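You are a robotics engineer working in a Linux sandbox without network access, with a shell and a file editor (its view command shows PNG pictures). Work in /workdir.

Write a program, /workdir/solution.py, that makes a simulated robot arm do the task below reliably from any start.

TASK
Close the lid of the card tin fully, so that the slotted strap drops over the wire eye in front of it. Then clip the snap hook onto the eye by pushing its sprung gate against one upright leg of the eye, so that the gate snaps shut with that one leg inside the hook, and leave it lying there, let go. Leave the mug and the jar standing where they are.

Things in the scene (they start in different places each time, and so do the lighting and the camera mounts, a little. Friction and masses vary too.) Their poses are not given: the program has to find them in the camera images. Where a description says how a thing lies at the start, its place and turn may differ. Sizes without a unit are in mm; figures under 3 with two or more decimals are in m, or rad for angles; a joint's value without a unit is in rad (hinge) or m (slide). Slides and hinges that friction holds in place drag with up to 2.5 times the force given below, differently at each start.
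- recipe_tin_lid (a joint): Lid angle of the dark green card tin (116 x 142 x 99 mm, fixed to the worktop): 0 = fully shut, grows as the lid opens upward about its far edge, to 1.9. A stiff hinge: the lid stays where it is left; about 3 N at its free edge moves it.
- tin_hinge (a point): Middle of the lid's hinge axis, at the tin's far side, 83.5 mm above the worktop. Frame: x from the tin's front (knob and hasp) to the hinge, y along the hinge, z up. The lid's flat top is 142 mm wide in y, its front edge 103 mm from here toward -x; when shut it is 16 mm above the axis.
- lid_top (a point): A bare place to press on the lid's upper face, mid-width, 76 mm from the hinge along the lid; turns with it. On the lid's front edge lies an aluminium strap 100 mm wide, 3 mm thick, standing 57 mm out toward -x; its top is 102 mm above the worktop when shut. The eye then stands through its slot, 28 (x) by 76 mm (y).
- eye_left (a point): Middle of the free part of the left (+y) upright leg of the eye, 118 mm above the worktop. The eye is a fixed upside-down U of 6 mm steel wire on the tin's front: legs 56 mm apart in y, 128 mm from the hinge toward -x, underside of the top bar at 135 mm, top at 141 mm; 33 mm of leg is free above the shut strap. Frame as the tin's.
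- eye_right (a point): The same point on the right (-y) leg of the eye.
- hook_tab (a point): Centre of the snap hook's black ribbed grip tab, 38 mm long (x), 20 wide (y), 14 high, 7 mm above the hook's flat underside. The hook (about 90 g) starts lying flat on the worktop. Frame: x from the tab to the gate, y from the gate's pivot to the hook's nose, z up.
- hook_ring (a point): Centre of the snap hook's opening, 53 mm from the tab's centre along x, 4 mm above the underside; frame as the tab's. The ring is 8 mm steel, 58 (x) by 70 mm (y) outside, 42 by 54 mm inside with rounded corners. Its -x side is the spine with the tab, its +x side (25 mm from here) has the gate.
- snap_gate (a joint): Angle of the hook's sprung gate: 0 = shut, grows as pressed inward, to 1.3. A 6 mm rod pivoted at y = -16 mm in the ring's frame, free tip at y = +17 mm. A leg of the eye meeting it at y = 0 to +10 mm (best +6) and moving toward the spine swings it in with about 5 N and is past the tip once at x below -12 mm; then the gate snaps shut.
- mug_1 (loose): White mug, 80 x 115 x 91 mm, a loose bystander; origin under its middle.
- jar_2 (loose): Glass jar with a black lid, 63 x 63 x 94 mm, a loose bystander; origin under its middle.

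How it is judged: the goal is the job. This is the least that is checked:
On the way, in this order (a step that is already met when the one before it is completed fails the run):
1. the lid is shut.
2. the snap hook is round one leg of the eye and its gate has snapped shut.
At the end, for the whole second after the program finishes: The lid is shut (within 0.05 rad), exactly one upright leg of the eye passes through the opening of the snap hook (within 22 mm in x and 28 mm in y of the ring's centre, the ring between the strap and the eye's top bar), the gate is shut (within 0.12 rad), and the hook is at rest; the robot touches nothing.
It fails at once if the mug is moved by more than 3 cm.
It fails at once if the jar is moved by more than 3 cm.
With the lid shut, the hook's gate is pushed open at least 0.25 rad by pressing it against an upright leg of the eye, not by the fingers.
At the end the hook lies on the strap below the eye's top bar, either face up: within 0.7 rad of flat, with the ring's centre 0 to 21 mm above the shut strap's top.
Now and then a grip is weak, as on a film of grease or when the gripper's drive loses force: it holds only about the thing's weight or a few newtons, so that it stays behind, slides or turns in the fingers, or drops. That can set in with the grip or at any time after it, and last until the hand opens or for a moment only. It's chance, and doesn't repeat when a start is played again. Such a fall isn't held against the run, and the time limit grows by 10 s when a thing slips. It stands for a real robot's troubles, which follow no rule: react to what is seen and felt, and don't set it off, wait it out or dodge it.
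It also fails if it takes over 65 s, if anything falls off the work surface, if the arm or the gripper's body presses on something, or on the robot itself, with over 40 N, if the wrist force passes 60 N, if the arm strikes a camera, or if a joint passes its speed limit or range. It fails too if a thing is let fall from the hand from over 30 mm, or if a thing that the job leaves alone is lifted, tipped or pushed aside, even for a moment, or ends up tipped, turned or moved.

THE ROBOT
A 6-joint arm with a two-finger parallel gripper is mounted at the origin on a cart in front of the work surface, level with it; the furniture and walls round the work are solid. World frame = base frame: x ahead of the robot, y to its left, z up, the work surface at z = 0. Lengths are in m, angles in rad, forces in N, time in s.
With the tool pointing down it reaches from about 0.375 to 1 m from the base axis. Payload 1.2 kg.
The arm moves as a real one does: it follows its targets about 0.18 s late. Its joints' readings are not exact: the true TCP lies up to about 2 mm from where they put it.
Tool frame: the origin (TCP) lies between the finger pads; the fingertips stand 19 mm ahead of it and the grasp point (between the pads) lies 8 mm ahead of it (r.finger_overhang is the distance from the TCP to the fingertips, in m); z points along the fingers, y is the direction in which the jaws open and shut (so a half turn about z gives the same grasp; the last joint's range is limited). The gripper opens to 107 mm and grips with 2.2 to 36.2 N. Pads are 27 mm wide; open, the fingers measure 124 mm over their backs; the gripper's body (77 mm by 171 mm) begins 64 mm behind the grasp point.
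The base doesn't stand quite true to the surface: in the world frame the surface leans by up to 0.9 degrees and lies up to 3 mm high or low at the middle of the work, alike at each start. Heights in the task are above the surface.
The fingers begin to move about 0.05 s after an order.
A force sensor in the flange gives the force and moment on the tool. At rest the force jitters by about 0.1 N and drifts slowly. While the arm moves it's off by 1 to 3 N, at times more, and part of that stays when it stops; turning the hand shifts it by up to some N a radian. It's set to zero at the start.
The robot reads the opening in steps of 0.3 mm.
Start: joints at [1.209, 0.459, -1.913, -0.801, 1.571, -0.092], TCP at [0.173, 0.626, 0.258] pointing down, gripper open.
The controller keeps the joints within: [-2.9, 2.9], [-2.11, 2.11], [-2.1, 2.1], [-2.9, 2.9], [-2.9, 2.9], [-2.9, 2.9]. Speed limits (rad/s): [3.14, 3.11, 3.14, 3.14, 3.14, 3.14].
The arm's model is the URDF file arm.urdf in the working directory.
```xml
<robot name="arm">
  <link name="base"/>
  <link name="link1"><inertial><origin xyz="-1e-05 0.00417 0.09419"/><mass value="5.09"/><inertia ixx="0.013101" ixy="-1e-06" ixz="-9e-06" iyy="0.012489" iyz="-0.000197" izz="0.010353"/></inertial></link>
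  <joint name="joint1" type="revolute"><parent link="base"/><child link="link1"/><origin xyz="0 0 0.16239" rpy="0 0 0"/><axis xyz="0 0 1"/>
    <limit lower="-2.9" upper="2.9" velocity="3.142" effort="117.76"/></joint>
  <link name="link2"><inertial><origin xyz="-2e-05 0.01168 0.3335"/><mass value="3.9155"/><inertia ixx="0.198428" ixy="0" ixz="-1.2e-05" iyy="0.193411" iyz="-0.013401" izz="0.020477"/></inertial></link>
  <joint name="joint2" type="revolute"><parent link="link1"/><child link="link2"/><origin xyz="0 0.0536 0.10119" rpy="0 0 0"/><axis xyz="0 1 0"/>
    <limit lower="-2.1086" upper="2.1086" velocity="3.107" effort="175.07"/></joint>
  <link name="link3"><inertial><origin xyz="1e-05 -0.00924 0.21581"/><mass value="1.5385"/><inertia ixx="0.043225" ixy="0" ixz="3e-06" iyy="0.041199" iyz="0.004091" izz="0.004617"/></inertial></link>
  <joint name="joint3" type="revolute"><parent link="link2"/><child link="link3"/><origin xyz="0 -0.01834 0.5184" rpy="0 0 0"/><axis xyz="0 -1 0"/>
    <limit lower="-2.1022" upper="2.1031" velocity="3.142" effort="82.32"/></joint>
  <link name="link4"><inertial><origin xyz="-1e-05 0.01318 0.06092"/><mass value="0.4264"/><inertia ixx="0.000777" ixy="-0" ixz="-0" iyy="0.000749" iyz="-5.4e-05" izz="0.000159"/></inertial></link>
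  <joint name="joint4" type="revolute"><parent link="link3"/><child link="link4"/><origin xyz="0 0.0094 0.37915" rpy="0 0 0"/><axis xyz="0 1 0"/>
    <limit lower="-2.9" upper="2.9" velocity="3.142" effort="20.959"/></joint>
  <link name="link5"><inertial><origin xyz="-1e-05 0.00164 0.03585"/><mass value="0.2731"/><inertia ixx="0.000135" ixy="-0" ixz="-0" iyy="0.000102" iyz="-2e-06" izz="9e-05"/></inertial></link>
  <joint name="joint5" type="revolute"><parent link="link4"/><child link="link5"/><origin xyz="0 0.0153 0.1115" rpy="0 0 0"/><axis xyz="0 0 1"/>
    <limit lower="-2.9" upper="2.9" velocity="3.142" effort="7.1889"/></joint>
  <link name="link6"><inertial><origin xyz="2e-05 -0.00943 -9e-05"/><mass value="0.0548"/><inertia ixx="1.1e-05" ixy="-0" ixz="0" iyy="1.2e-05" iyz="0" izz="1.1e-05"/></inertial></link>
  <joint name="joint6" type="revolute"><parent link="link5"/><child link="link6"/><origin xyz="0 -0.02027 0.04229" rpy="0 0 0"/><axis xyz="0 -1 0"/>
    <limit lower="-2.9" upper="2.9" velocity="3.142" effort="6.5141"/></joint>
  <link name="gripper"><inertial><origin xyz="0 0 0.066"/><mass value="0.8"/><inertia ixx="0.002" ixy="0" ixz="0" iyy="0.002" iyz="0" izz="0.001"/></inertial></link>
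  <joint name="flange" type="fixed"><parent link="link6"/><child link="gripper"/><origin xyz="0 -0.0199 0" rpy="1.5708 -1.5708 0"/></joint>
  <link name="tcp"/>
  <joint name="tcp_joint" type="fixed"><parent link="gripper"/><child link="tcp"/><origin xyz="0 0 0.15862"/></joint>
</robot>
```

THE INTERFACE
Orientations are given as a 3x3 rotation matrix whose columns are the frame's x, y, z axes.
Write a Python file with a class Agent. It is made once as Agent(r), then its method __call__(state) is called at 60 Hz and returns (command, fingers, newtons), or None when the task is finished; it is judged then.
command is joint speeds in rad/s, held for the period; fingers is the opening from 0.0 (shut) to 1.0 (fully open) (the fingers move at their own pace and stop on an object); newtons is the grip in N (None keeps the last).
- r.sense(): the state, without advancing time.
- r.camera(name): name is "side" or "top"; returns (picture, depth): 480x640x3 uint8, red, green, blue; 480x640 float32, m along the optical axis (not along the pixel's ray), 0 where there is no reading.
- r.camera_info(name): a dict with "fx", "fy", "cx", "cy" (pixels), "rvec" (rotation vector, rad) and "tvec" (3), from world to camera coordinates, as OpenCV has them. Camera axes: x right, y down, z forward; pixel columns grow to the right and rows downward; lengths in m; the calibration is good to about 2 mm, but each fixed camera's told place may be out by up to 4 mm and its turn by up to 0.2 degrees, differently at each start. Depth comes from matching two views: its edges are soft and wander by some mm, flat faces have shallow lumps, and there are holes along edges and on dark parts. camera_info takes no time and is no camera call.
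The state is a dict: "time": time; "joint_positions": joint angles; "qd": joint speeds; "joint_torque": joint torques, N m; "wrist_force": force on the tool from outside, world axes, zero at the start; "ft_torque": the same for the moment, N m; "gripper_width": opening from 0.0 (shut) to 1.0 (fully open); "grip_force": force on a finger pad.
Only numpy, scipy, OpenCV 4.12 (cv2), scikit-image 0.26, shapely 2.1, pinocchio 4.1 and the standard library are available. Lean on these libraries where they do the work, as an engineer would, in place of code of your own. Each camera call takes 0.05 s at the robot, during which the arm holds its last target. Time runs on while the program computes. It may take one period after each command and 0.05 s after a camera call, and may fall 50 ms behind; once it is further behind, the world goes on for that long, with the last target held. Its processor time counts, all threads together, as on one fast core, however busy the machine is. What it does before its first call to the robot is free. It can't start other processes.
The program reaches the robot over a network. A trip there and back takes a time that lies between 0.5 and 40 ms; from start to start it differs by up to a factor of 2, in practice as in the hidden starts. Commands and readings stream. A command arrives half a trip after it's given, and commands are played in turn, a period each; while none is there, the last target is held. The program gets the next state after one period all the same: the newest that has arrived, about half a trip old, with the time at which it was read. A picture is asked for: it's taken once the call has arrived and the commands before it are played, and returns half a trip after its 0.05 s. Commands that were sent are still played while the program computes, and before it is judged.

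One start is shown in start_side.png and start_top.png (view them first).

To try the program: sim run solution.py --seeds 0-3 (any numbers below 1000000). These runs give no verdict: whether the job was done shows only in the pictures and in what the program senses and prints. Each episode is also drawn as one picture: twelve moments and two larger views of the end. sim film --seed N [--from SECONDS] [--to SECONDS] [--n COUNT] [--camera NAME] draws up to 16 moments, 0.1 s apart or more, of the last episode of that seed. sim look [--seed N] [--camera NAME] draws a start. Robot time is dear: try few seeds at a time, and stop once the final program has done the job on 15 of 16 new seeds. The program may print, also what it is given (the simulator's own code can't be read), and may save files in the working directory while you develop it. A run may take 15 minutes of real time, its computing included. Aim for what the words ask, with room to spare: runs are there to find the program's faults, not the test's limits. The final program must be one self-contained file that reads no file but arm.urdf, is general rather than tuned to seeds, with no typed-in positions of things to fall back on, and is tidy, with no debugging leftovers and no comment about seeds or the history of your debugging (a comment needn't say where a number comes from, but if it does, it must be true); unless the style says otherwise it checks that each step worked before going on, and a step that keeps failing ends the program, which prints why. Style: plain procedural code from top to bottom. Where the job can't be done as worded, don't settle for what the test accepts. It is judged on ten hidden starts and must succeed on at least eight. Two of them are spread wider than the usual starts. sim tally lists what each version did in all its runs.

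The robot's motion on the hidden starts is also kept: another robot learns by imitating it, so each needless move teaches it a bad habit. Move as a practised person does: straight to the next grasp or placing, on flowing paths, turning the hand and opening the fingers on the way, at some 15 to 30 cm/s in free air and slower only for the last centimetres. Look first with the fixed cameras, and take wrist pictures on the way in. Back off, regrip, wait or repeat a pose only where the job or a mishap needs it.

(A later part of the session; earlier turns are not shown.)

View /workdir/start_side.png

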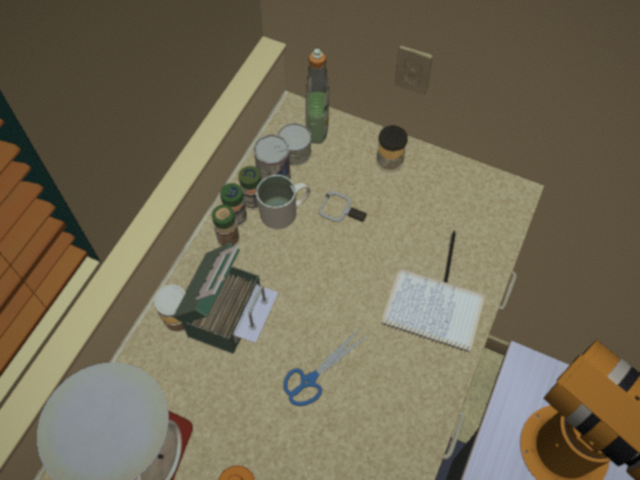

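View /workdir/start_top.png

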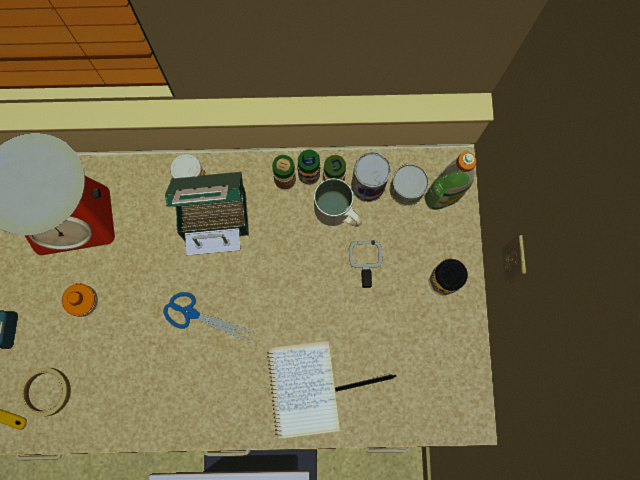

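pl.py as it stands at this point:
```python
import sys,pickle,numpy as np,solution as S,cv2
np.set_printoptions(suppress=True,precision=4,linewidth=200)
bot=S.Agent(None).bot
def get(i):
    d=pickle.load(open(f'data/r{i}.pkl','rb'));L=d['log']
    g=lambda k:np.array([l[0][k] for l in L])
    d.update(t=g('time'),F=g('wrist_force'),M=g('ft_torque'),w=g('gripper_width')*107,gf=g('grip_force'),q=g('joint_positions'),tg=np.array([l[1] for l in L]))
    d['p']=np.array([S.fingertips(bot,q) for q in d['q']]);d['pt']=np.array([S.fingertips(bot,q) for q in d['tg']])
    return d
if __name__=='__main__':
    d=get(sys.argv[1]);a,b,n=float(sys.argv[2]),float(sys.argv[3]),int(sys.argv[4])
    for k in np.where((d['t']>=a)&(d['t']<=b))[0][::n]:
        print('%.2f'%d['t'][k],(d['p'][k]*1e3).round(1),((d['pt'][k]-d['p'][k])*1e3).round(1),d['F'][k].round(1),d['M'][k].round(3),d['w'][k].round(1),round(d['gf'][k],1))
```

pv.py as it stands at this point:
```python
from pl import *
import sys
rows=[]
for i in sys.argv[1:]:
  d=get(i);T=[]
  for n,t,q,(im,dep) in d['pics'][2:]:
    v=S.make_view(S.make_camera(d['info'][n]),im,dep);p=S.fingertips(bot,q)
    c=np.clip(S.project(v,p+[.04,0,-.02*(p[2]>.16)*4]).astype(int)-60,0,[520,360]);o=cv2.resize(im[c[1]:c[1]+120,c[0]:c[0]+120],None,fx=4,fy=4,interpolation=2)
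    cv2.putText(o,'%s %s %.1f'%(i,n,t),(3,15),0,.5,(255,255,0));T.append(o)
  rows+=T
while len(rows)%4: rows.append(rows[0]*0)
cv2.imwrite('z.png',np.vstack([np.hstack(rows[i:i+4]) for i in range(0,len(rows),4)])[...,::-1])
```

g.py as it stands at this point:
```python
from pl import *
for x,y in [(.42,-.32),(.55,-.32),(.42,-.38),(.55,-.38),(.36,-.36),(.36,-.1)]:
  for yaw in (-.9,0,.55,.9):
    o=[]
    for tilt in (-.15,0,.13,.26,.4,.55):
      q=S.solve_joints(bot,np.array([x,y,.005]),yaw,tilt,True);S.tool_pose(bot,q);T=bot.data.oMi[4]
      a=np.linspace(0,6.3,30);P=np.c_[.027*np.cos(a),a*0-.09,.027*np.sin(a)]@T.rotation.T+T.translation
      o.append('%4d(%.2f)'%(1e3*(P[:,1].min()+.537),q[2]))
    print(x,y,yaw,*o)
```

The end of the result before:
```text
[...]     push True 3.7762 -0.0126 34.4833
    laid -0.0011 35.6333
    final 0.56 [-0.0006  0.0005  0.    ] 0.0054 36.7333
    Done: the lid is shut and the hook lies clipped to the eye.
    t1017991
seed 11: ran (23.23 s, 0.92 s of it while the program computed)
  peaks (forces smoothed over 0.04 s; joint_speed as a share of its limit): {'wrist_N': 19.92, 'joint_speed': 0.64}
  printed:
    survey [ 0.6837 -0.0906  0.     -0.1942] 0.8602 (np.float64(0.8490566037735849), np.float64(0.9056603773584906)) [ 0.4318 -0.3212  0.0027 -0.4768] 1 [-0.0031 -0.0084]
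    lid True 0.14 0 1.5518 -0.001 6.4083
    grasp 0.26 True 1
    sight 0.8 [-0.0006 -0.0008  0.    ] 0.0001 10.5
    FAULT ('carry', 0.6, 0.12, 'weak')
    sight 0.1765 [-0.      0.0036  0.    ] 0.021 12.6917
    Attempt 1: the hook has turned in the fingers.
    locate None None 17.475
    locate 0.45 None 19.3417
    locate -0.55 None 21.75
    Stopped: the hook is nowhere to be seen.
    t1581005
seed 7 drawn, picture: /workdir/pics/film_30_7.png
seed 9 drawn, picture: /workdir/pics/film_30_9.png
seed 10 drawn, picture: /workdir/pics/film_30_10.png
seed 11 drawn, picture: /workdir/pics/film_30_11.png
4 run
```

```bash
cd /workdir; python3 pl.py 9 10.3 11.6 3; python3 pl.py 11 14 17 10; python3 pl.py 7 14.6 17.2 10; python3 pv.py 10
```

View /workdir/pics/film_30_11.png

View /workdir/z.png

```text
10.30 [ 431.1 -193.     3.3] [-0.3  0.2 -0.2] [-2.9  4.9  0.1] [-0.032  0.071 -0.004] 35.4 0.0
10.35 [ 431.1 -193.1    3.3] [-0.3  0.2 -0.2] [-2.7  5.2  0.1] [-0.091  0.088 -0.035] 25.6 0.6
10.40 [ 431.2 -193.     3.2] [-0.4  0.2 -0.1] [-3.   5.2 -0.2] [-0.015  0.099 -0.007] 19.9 29.7
10.51 [ 431.2 -193.     3.2] [-0.4  0.2 -0.1] [-3.3  5.1  0.9] [-0.014  0.095 -0.008] 19.9 29.7
10.56 [ 431.2 -193.     3.2] [-1.1  0.1  0.3] [-2.9  5.2  0.7] [-0.001  0.079 -0.011] 19.9 29.7
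10.61 [ 431.2 -193.     3.2] [-2.5  0.1  1.2] [-3.1  5.2  1. ] [-0.013  0.089 -0.007] 19.9 29.7
10.66 [ 431.2 -193.     3.2] [-4.9 -0.1  2.8] [-2.9  5.2  0.6] [0.068 0.032 0.011] 19.9 29.7
10.71 [ 430.9 -193.1    3.2] [-8.6 -0.2  5.4] [-1.9  4.9  2.1] [ 0.001 -0.152 -0.002] 19.9 29.7
10.76 [ 429.8 -193.2    3.3] [-12.7  -0.4   9.1] [-2.5  4.6 -0.8] [-0.026  0.081 -0.001] 19.9 29.7
10.81 [ 427.7 -193.1    4.1] [-16.4  -0.8  12.9] [ 1.1  5.1 -2.6] [-0.058 -0.765  0.045] 19.9 29.7
10.86 [ 427.3 -193.1    5.4] [-21.7  -1.1  16.7] [11.2  7.3 -4.5] [ 0.466 -2.541  0.138] 19.9 29.7
10.91 [ 426.8 -193.4    8. ] [-5.  -0.1  2.2] [20.9  9.2 -6.8] [ 0.94  -4.429  0.283] 19.9 29.9
10.96 [ 426.2 -194.    11.5] [ 0.9  0.9 -5.3] [28.3 11.4 -7.3] [ 1.269 -5.944  0.344] 19.9 30.0
11.01 [ 422.6 -196.3   14.7] [ 4.5  3.2 -8.6] [-5.  -0.2  0. ] [-0.582  0.349 -0.131] 20.2 2.8
11.06 [ 420.5 -195.    14.7] [ 6.7  1.8 -8.6] [-3.7  5.3  0.4] [-0.018  0.116 -0.004] 25.6 0.0
11.11 [ 422.4 -194.5   11.8] [ 4.8  1.3 -5.7] [-3.   5.5  0.5] [-0.028  0.061 -0.002] 34.4 0.0
11.16 [ 424.1 -194.1    8.9] [ 3.   0.9 -2.4] [-3.5  4.9 -0.3] [-0.035  0.054 -0.014] 39.3 0.0
11.21 [ 425.  -193.6    6.9] [1.9 0.5 0.7] [-2.9  5.  -0.7] [-0.027  0.076 -0.007] 41.1 0.0
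11.26 [ 425.6 -193.4    6. ] [1.  0.2 4.1] [-2.9  4.8 -0.3] [-0.028  0.073 -0.01 ] 41.6 0.0
11.31 [ 426.1 -193.3    5.9] [-0.1  0.2  8.4] [-3.3  4.8  0.1] [-0.037  0.055 -0.005] 41.9 0.0
11.36 [ 426.2 -193.3    6.4] [-1.4  0.3 13.9] [-3.3  4.5 -0.3] [-0.049  0.078 -0.003] 41.9 0.0
11.41 [ 426.1 -193.2    8. ] [-3.   0.7 20. ] [-3.   5.  -0.7] [-0.029  0.096 -0.017] 41.9 0.0
11.46 [ 426.  -193.2   11.1] [-5.2  1.4 26. ] [-2.3  4.7 -0.7] [-0.027  0.063 -0.013] 41.9 0.0
11.51 [ 425.4 -192.9   15.8] [-7.4  2.1 31.1] [-2.6  4.4 -0.8] [-0.028  0.063 -0.008] 41.9 0.0
11.56 [ 424.2 -192.4   22.1] [-9.3  2.9 34.8] [-2.7  4.6 -1.3] [-0.022  0.085  0.003] 41.9 0.0
14.01 [488.9 -97.4 114.6] [ 18.1  -4.6 -14.5] [-0.6 10.2  0.9] [1.546 0.774 0.691] 19.9 30.2
14.18 [ 502.8 -101.8  103. ] [  2.4   0.2 -15.5] [-8.3  4.  11.7] [ 0.203  1.349 -0.074] 19.7 30.0
14.34 [ 503.1 -101.8   89.9] [-2.5  1.1 -9.7] [-4.6  4.   2.5] [ 0.164  1.238 -0.033] 20.2 4.0
14.51 [ 501.6 -101.1   81.5] [-7.3  1.6 -5.2] [1.6 2.6 1.3] [ 0.068  0.213 -0.016] 20.2 4.0
14.68 [496.2 -99.8  76.8] [-8.9  1.8 -3.5] [2.  2.9 1.6] [ 0.03   0.092 -0.038] 20.2 4.0
14.84 [489.1 -98.4  73.6] [-8.8  1.8 -4.3] [2.4 3.6 1.8] [ 0.042  0.054 -0.046] 20.2 4.0
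15.01 [484.4 -97.2  70. ] [-11.2   2.1  -5.8] [9.9 3.1 1.4] [ 0.134 -1.347  0.086] 20.2 4.0
15.18 [478.3 -95.8  65.5] [-11.9   2.1  -7.6] [10.1  3.5  1.6] [ 0.124 -1.418  0.103] 20.4 4.0
15.34 [471.9 -94.7  60.3] [-11.7   2.2  -9.8] [10.3  3.4  2.3] [ 0.069 -1.416  0.092] 20.4 4.0
15.51 [465.6 -93.6  53.3] [-10.7   2.1 -11. ] [9.4 2.5 2.8] [ 0.022 -1.417  0.058] 20.7 4.0
15.68 [460.  -92.5  45.2] [ -9.1   1.9 -11.8] [9.6 2.7 4.1] [-0.029 -1.394  0.035] 20.7 4.0
15.84 [455.  -91.7  36.6] [ -6.7   1.5 -11.4] [1.8 2.8 1.7] [ 0.009  0.174 -0.034] 16.3 0.0
16.01 [449.2 -90.3  28.5] [ 2.7 -0.6  5.3] [1.9 2.8 0.2] [ 0.013  0.219 -0.035] 2.3 0.0
16.18 [451.3 -91.1  32.4] [0.6 0.1 1.5] [1.9 2.9 0.9] [ 0.021  0.188 -0.036] 32.1 0.0
16.34 [452.  -91.3  33.9] [-0.5  0.4  5.2] [2.1 2.7 0.1] [ 0.026  0.18  -0.032] 41.6 0.0
16.51 [451.4 -91.1  38.3] [-4.8  1.  23.4] [1.4 2.3 0.2] [ 0.013  0.202 -0.028] 41.9 0.0
16.68 [447.5 -90.   57.9] [-13.5   2.3  36.8] [1.2 3.1 0.6] [ 0.021  0.188 -0.031] 41.9 0.0
16.84 [436.9 -88.1  89.5] [-20.    3.5  40.4] [1.9 2.9 0.7] [ 0.026  0.175 -0.034] 41.9 0.0
14.61 [501.4 -11.3 117.6] [26.1 -1.9 -0.4] [-7.6 -0.5 -2.8] [-0.129  0.406 -0.079] 19.9 2.2
14.78 [523.6 -14.4 117. ] [24.8  9.6 -4.6] [-7.4 -0.  -1.2] [-0.073  0.369 -0.07 ] 19.9 2.2
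14.94 [544.7  -7.4 112.9] [ 11.6   5.8 -15.8] [-6.3  0.4 -0.1] [ 0.004  0.32  -0.05 ] 19.9 2.2
15.11 [554.4  -2.6  99.8] [ -0.5   1.  -14.4] [-6.1  0.6 -1.1] [ 0.026  0.328 -0.05 ] 19.9 2.2
15.28 [554.4  -2.2  87.7] [-5.6  0.6 -8.9] [-6.2  0.7 -1.8] [-0.003  0.357 -0.062] 19.9 2.2
15.44 [550.5  -1.9  81. ] [-8.3  0.3 -5.8] [-4.7  0.6  3.6] [-0.125 -0.088 -0.071] 20.2 2.2
15.61 [543.8  -1.5  76. ] [-8.8 -0.  -4. ] [-5.1  0.4  3.3] [-0.12  -0.074 -0.071] 20.2 2.2
15.78 [536.7  -1.6  72.7] [-8.8  0.  -4.8] [-4.7  0.5  3.5] [-0.124 -0.027 -0.064] 20.2 2.2
15.94 [529.4  -1.6  68.7] [-8.7  0.1 -6.1] [-5.8  0.4  4. ] [-0.157  0.028 -0.063] 20.2 2.2
16.11 [522.2  -1.6  63.6] [-8.4  0.1 -7.4] [-6.3  0.7  4.1] [-0.161  0.116 -0.092] 20.2 2.2
16.27 [515.4  -1.7  58.3] [-7.8  0.2 -9.6] [-6.6 -0.7 15. ] [-0.411 -0.186 -0.119] 20.2 8.5
16.44 [509.1  -1.7  56.6] [5.4 0.  1.4] [-12.  -0.  23.] [-0.223  0.529 -0.102] 20.4 12.2
16.61 [513.1  -1.9  57.9] [1.4 0.2 0. ] [-8.2  1.5  9.2] [ 0.066  0.273 -0.075] 20.4 5.2
16.77 [513.7  -1.8  58.2] [ 0.8  0.1 -0.2] [-7.8  1.9  6.4] [ 0.201  0.277 -0.031] 21.2 3.8
16.94 [513.7  -1.7  58.2] [ 0.7 -0.   1.2] [-7.9  2.   6.3] [ 0.243  0.278 -0.021] 21.5 3.6
17.11 [513.7  -1.8  58.7] [-2.   0.1 15.8] [-6.3  1.1 -1.8] [ 0.022  0.342 -0.067] 38.8 0.0
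```

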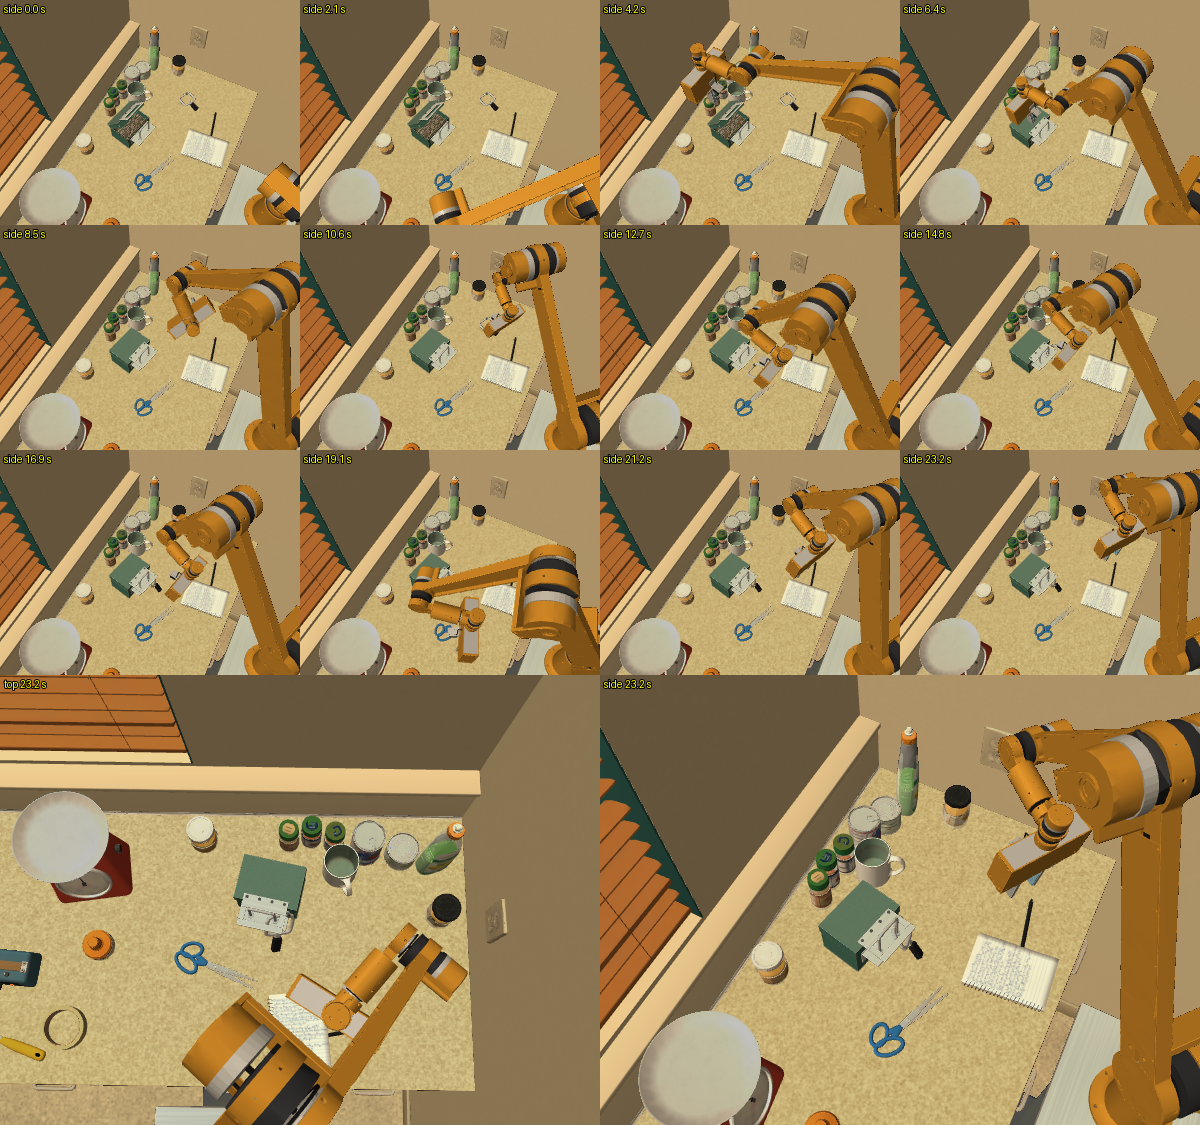

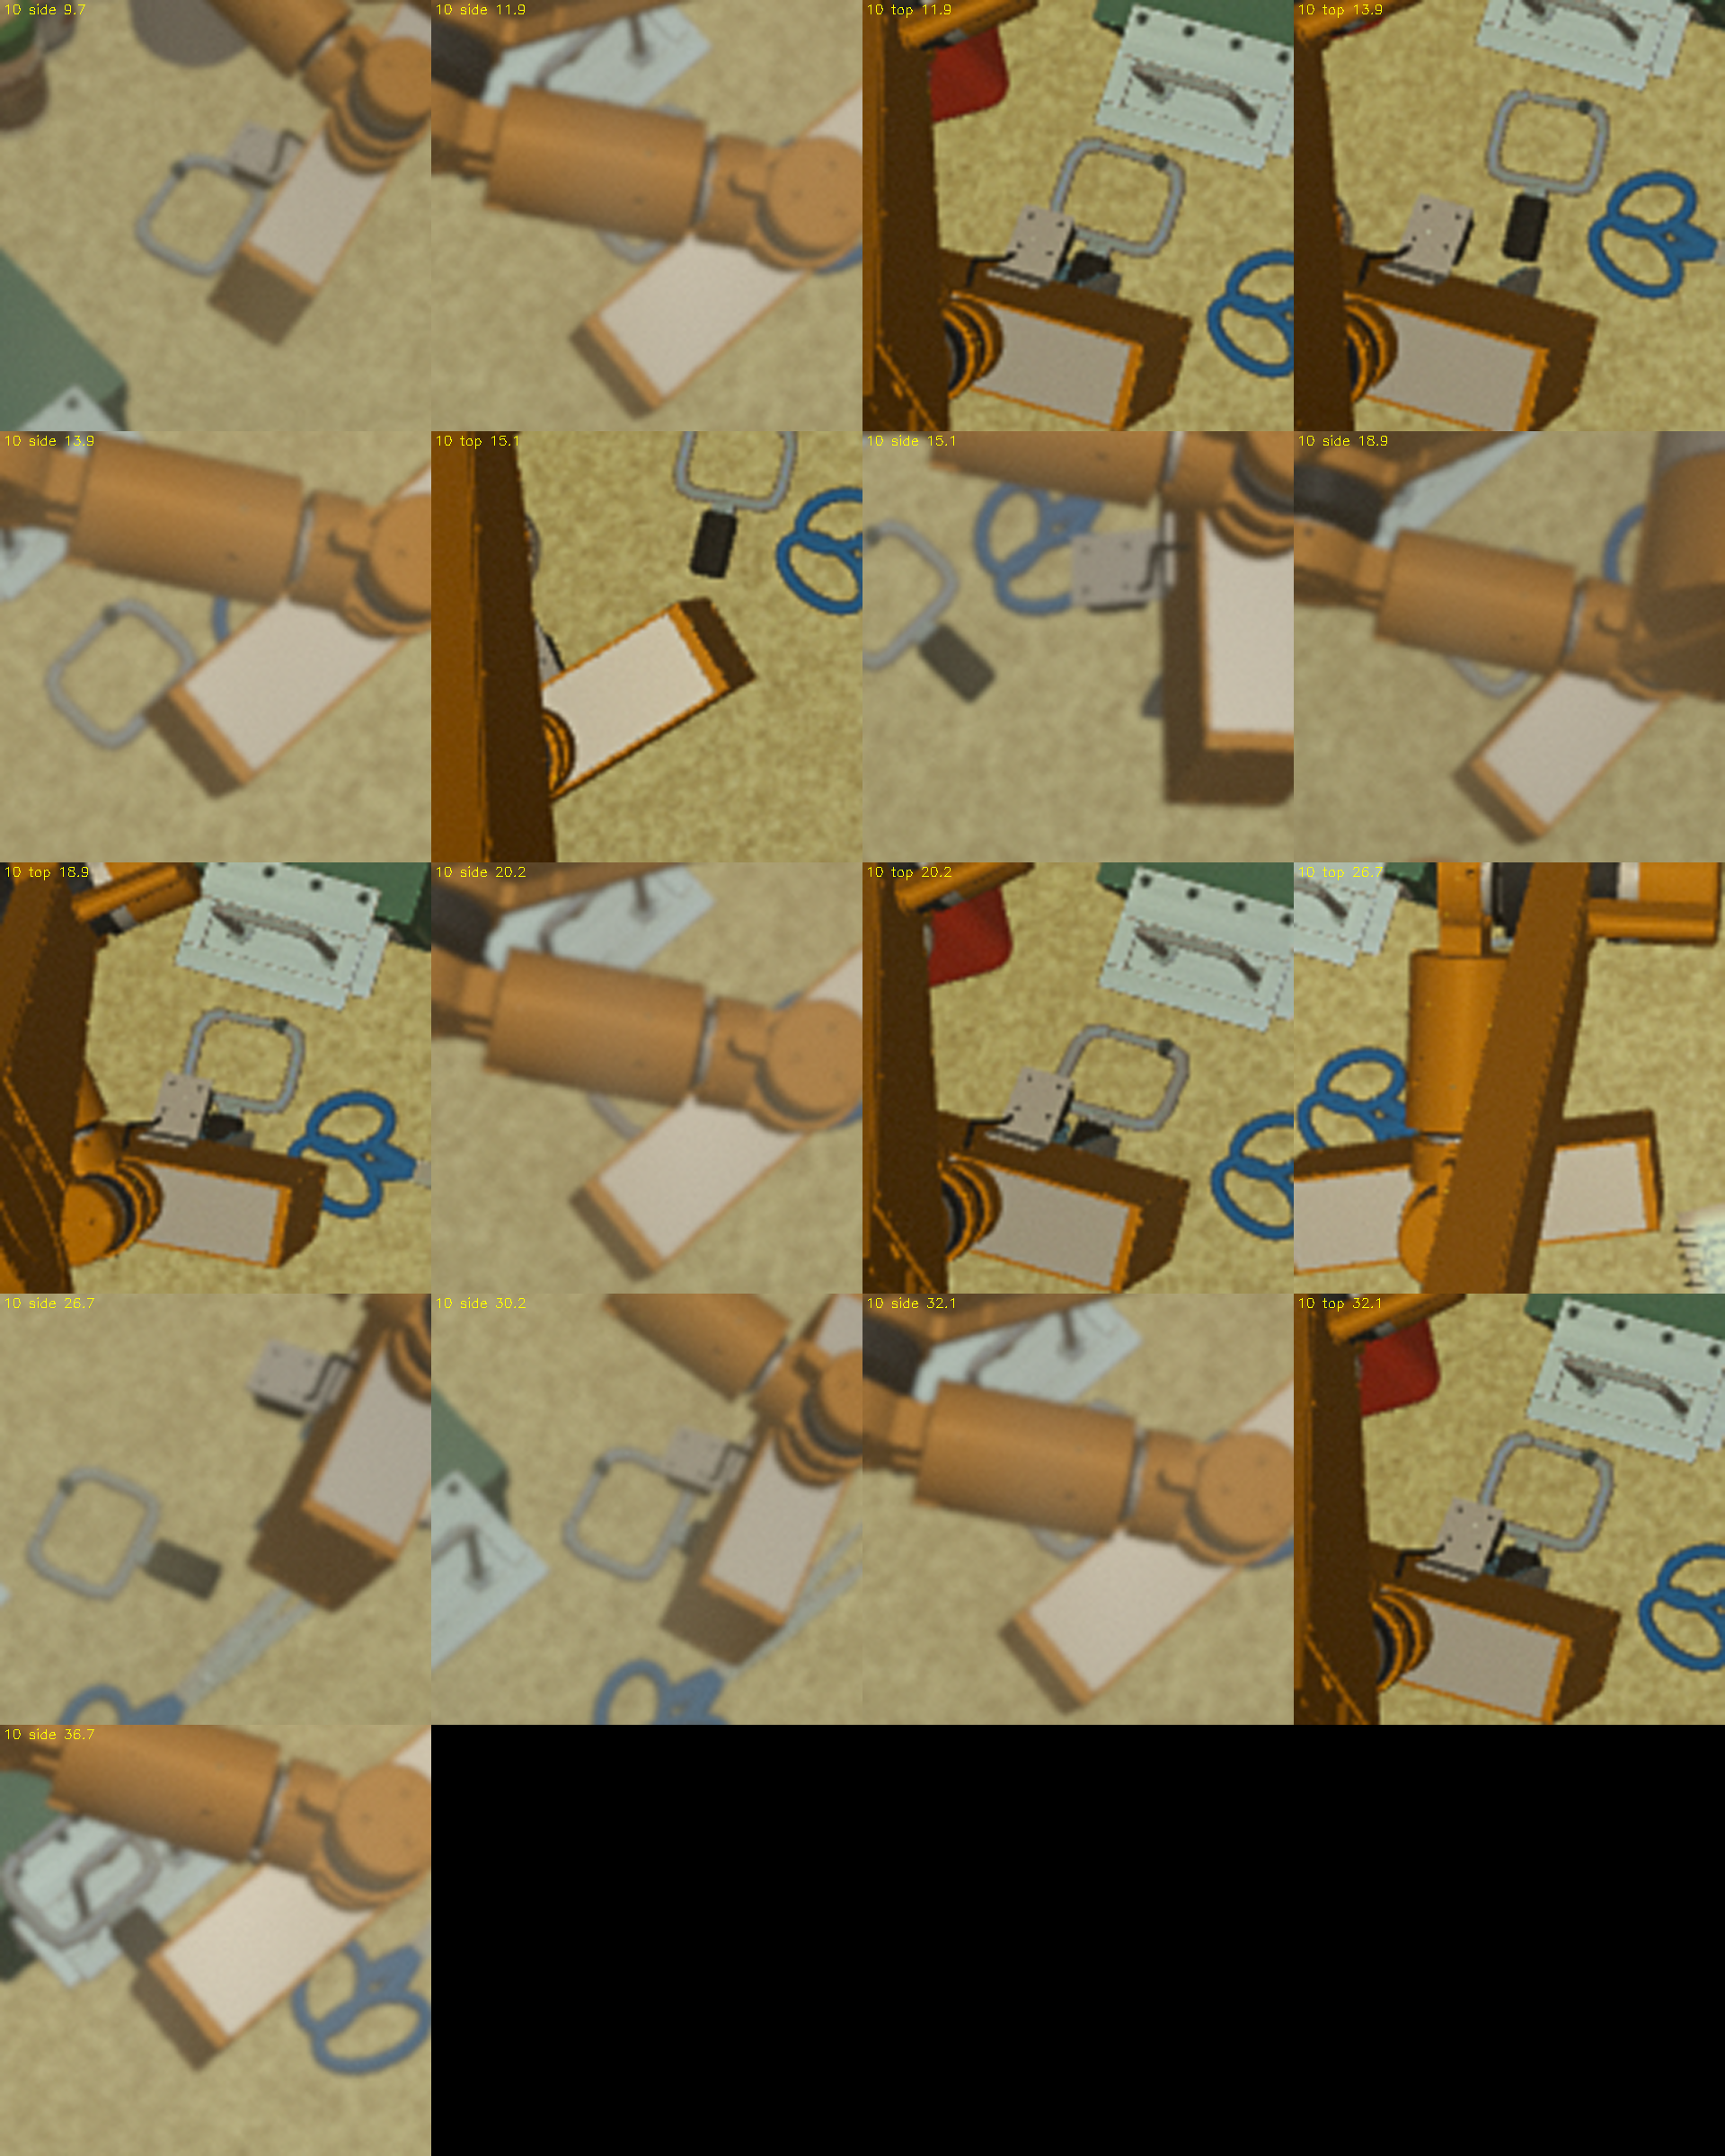

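```bash
cd /workdir; cat > g.py <<'E'
from pl import *
for i,ts in ((10,[13.9,26.7]),(7,[18.1]),(11,[17.5,19.3,21.7])):
  d=get(i)
  for n,t,q,(im,dep) in d['pics']:
    if min(abs(t-np.array(ts)))>.1: continue
    v=S.make_view(S.make_camera(d['info'][n]),im,dep);S.mark_hook_parts(v)
    print(i,n,round(t,1))
    for g in S.search_hook(v,0):
        h,s=S.fit_hook(v,g,S.HOOK_LINES,(4,2),0.2)
        print('    ',g,h,s,S.in_sight(v,S.to_world(g,S.HOOK_LINES.mean(1))).mean())
    if (i,n,round(t,1))==(10,'top',13.9): cv2.imwrite('z.png',np.hstack([im[...,::-1],np.dstack([v.dark,v.steel,v.dark*0])*255]))
E
python3 g.py
```

View /workdir/z.png

```text
10 top 13.9
     [0.7091 0.2959 0.     1.9897] [0.7091 0.2959 0.     1.9897] None 0.0
     [ 0.6546  0.364   0.     -0.4189] [ 0.6546  0.364   0.     -0.4189] None 0.0
     [ 0.6184  0.41    0.     -2.7227] [ 0.6178  0.408   0.     -2.7724] 0.5 0.5
10 side 13.9
     [ 0.4886  0.1824  0.     -0.4189] [ 0.4866  0.1801  0.     -0.3103] 0.9545454545454546 0.6875
     [ 0.64    0.1131  0.     -0.2094] [ 0.64    0.1131  0.     -0.2094] None 0.09375
     [ 0.6556  0.16    0.     -2.9322] [ 0.6576  0.1638  0.     -2.9247] 0.2857142857142857 0.65625
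10 top 26.7
     [ 0.274   0.2603  0.     -0.4189] [ 0.274   0.2603  0.     -0.4189] None 0.0
     [0.6158 0.0554 0.     3.0369] [0.616  0.0545 0.     2.9989] 0.6923076923076923 0.40625
     [0.6744 0.017  0.     2.7227] [0.6743 0.02   0.     2.7393] 0.8888888888888888 0.28125
10 side 26.7
     [0.4889 0.0046 0.     0.    ] [0.489  0.0036 0.     0.0246] 0.96875 1.0
     [ 0.6963 -0.4309  0.     -3.0369] [ 0.7017 -0.425   0.     -3.0149] 0.35 0.625
     [0.6164 0.0244 0.     2.5133] [0.6185 0.0321 0.     2.5703] 0.25 0.5
7 top 18.1
     [ 0.6517  0.0499  0.     -2.9322] [ 0.6517  0.0499  0.     -2.9322] None 0.125
     [ 0.6318 -0.0037  0.     -0.6283] [ 0.6407 -0.0005  0.     -0.7914] 0.5384615384615384 0.40625
     [ 0.6342 -0.0635  0.      2.3038] [ 0.6342 -0.0635  0.      2.3038] None 0.0625
7 side 18.1
     [ 0.4079 -0.5458  0.     -1.4661] [ 0.4079 -0.5458  0.     -1.4661] None 0.09375
     [ 0.4071 -0.4051  0.     -2.1991] [ 0.4071 -0.4051  0.     -2.1991] None 0.03125
     [ 0.6876 -0.2803  0.     -0.6283] [ 0.6876 -0.2803  0.     -0.6283] None 0.125
11 top 17.5
     [ 0.4121  0.0025  0.     -1.3614] [ 0.4121  0.0025  0.     -1.3614] None 0.1875
     [ 0.5308 -0.2027  0.      1.9897] [ 0.5308 -0.2027  0.      1.9897] None 0.125
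     [ 0.4658 -0.1115  0.     -0.6283] [ 0.4658 -0.1115  0.     -0.6283] None 0.0625
11 side 17.5
     [ 0.4595 -0.3798  0.      2.9322] [ 0.4613 -0.3781  0.      2.8641] 0.36363636363636365 0.34375
     [ 0.7532 -0.1198  0.     -1.7802] [ 0.7544 -0.1192  0.     -1.7335] 0.35294117647058826 0.53125
     [0.6135 0.3454 0.     2.0944] [0.6096 0.3454 0.     2.0281] 0.125 1.0
11 top 19.3
     [ 0.6578 -0.2255  0.      1.3614] [ 0.657  -0.2225  0.      1.2875] 0.3 0.625
     [ 0.5817 -0.1327  0.     -0.4189] [ 0.5799 -0.1338  0.     -0.4005] 0.4 0.46875
     [0.3098 0.4061 0.     0.1047] [0.3083 0.4027 0.     0.1851] 0.2962962962962963 0.84375
11 side 19.3
     [ 0.6731 -0.0299  0.      0.9425] [ 0.6705 -0.0258  0.      0.8846] 0.38461538461538464 0.40625
     [ 0.7188 -0.0516  0.      2.618 ] [ 0.717  -0.0568  0.      2.4604] 0.7142857142857143 0.21875
     [ 0.2628 -0.3092  0.     -2.618 ] [ 0.2628 -0.3092  0.     -2.618 ] None 0.0
11 top 21.8
     [ 0.3058 -0.2313  0.     -1.4661] [ 0.3129 -0.2353  0.     -1.4533] 0.5 0.375
     [ 0.2824 -0.0797  0.      2.4086] [ 0.2824 -0.0797  0.      2.4086] None 0.15625
     [ 0.4684 -0.4612  0.      1.885 ] [ 0.4684 -0.4612  0.      1.885 ] None 0.15625
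11 side 21.8
     [ 0.3586 -0.545   0.     -2.7227] [ 0.3586 -0.545   0.     -2.7227] None 0.0625
     [ 0.347  -0.4483  0.      0.733 ] [ 0.347  -0.4483  0.      0.733 ] None 0.0
     [ 0.753  -0.1198  0.     -1.7802] [ 0.7526 -0.1197  0.     -1.6448] 0.4375 0.5
[ WARN:0@0.779] global loadsave.cpp:1063 imwrite_ Unsupported depth image for selected encoder is fallbacked to CV_8U.
```

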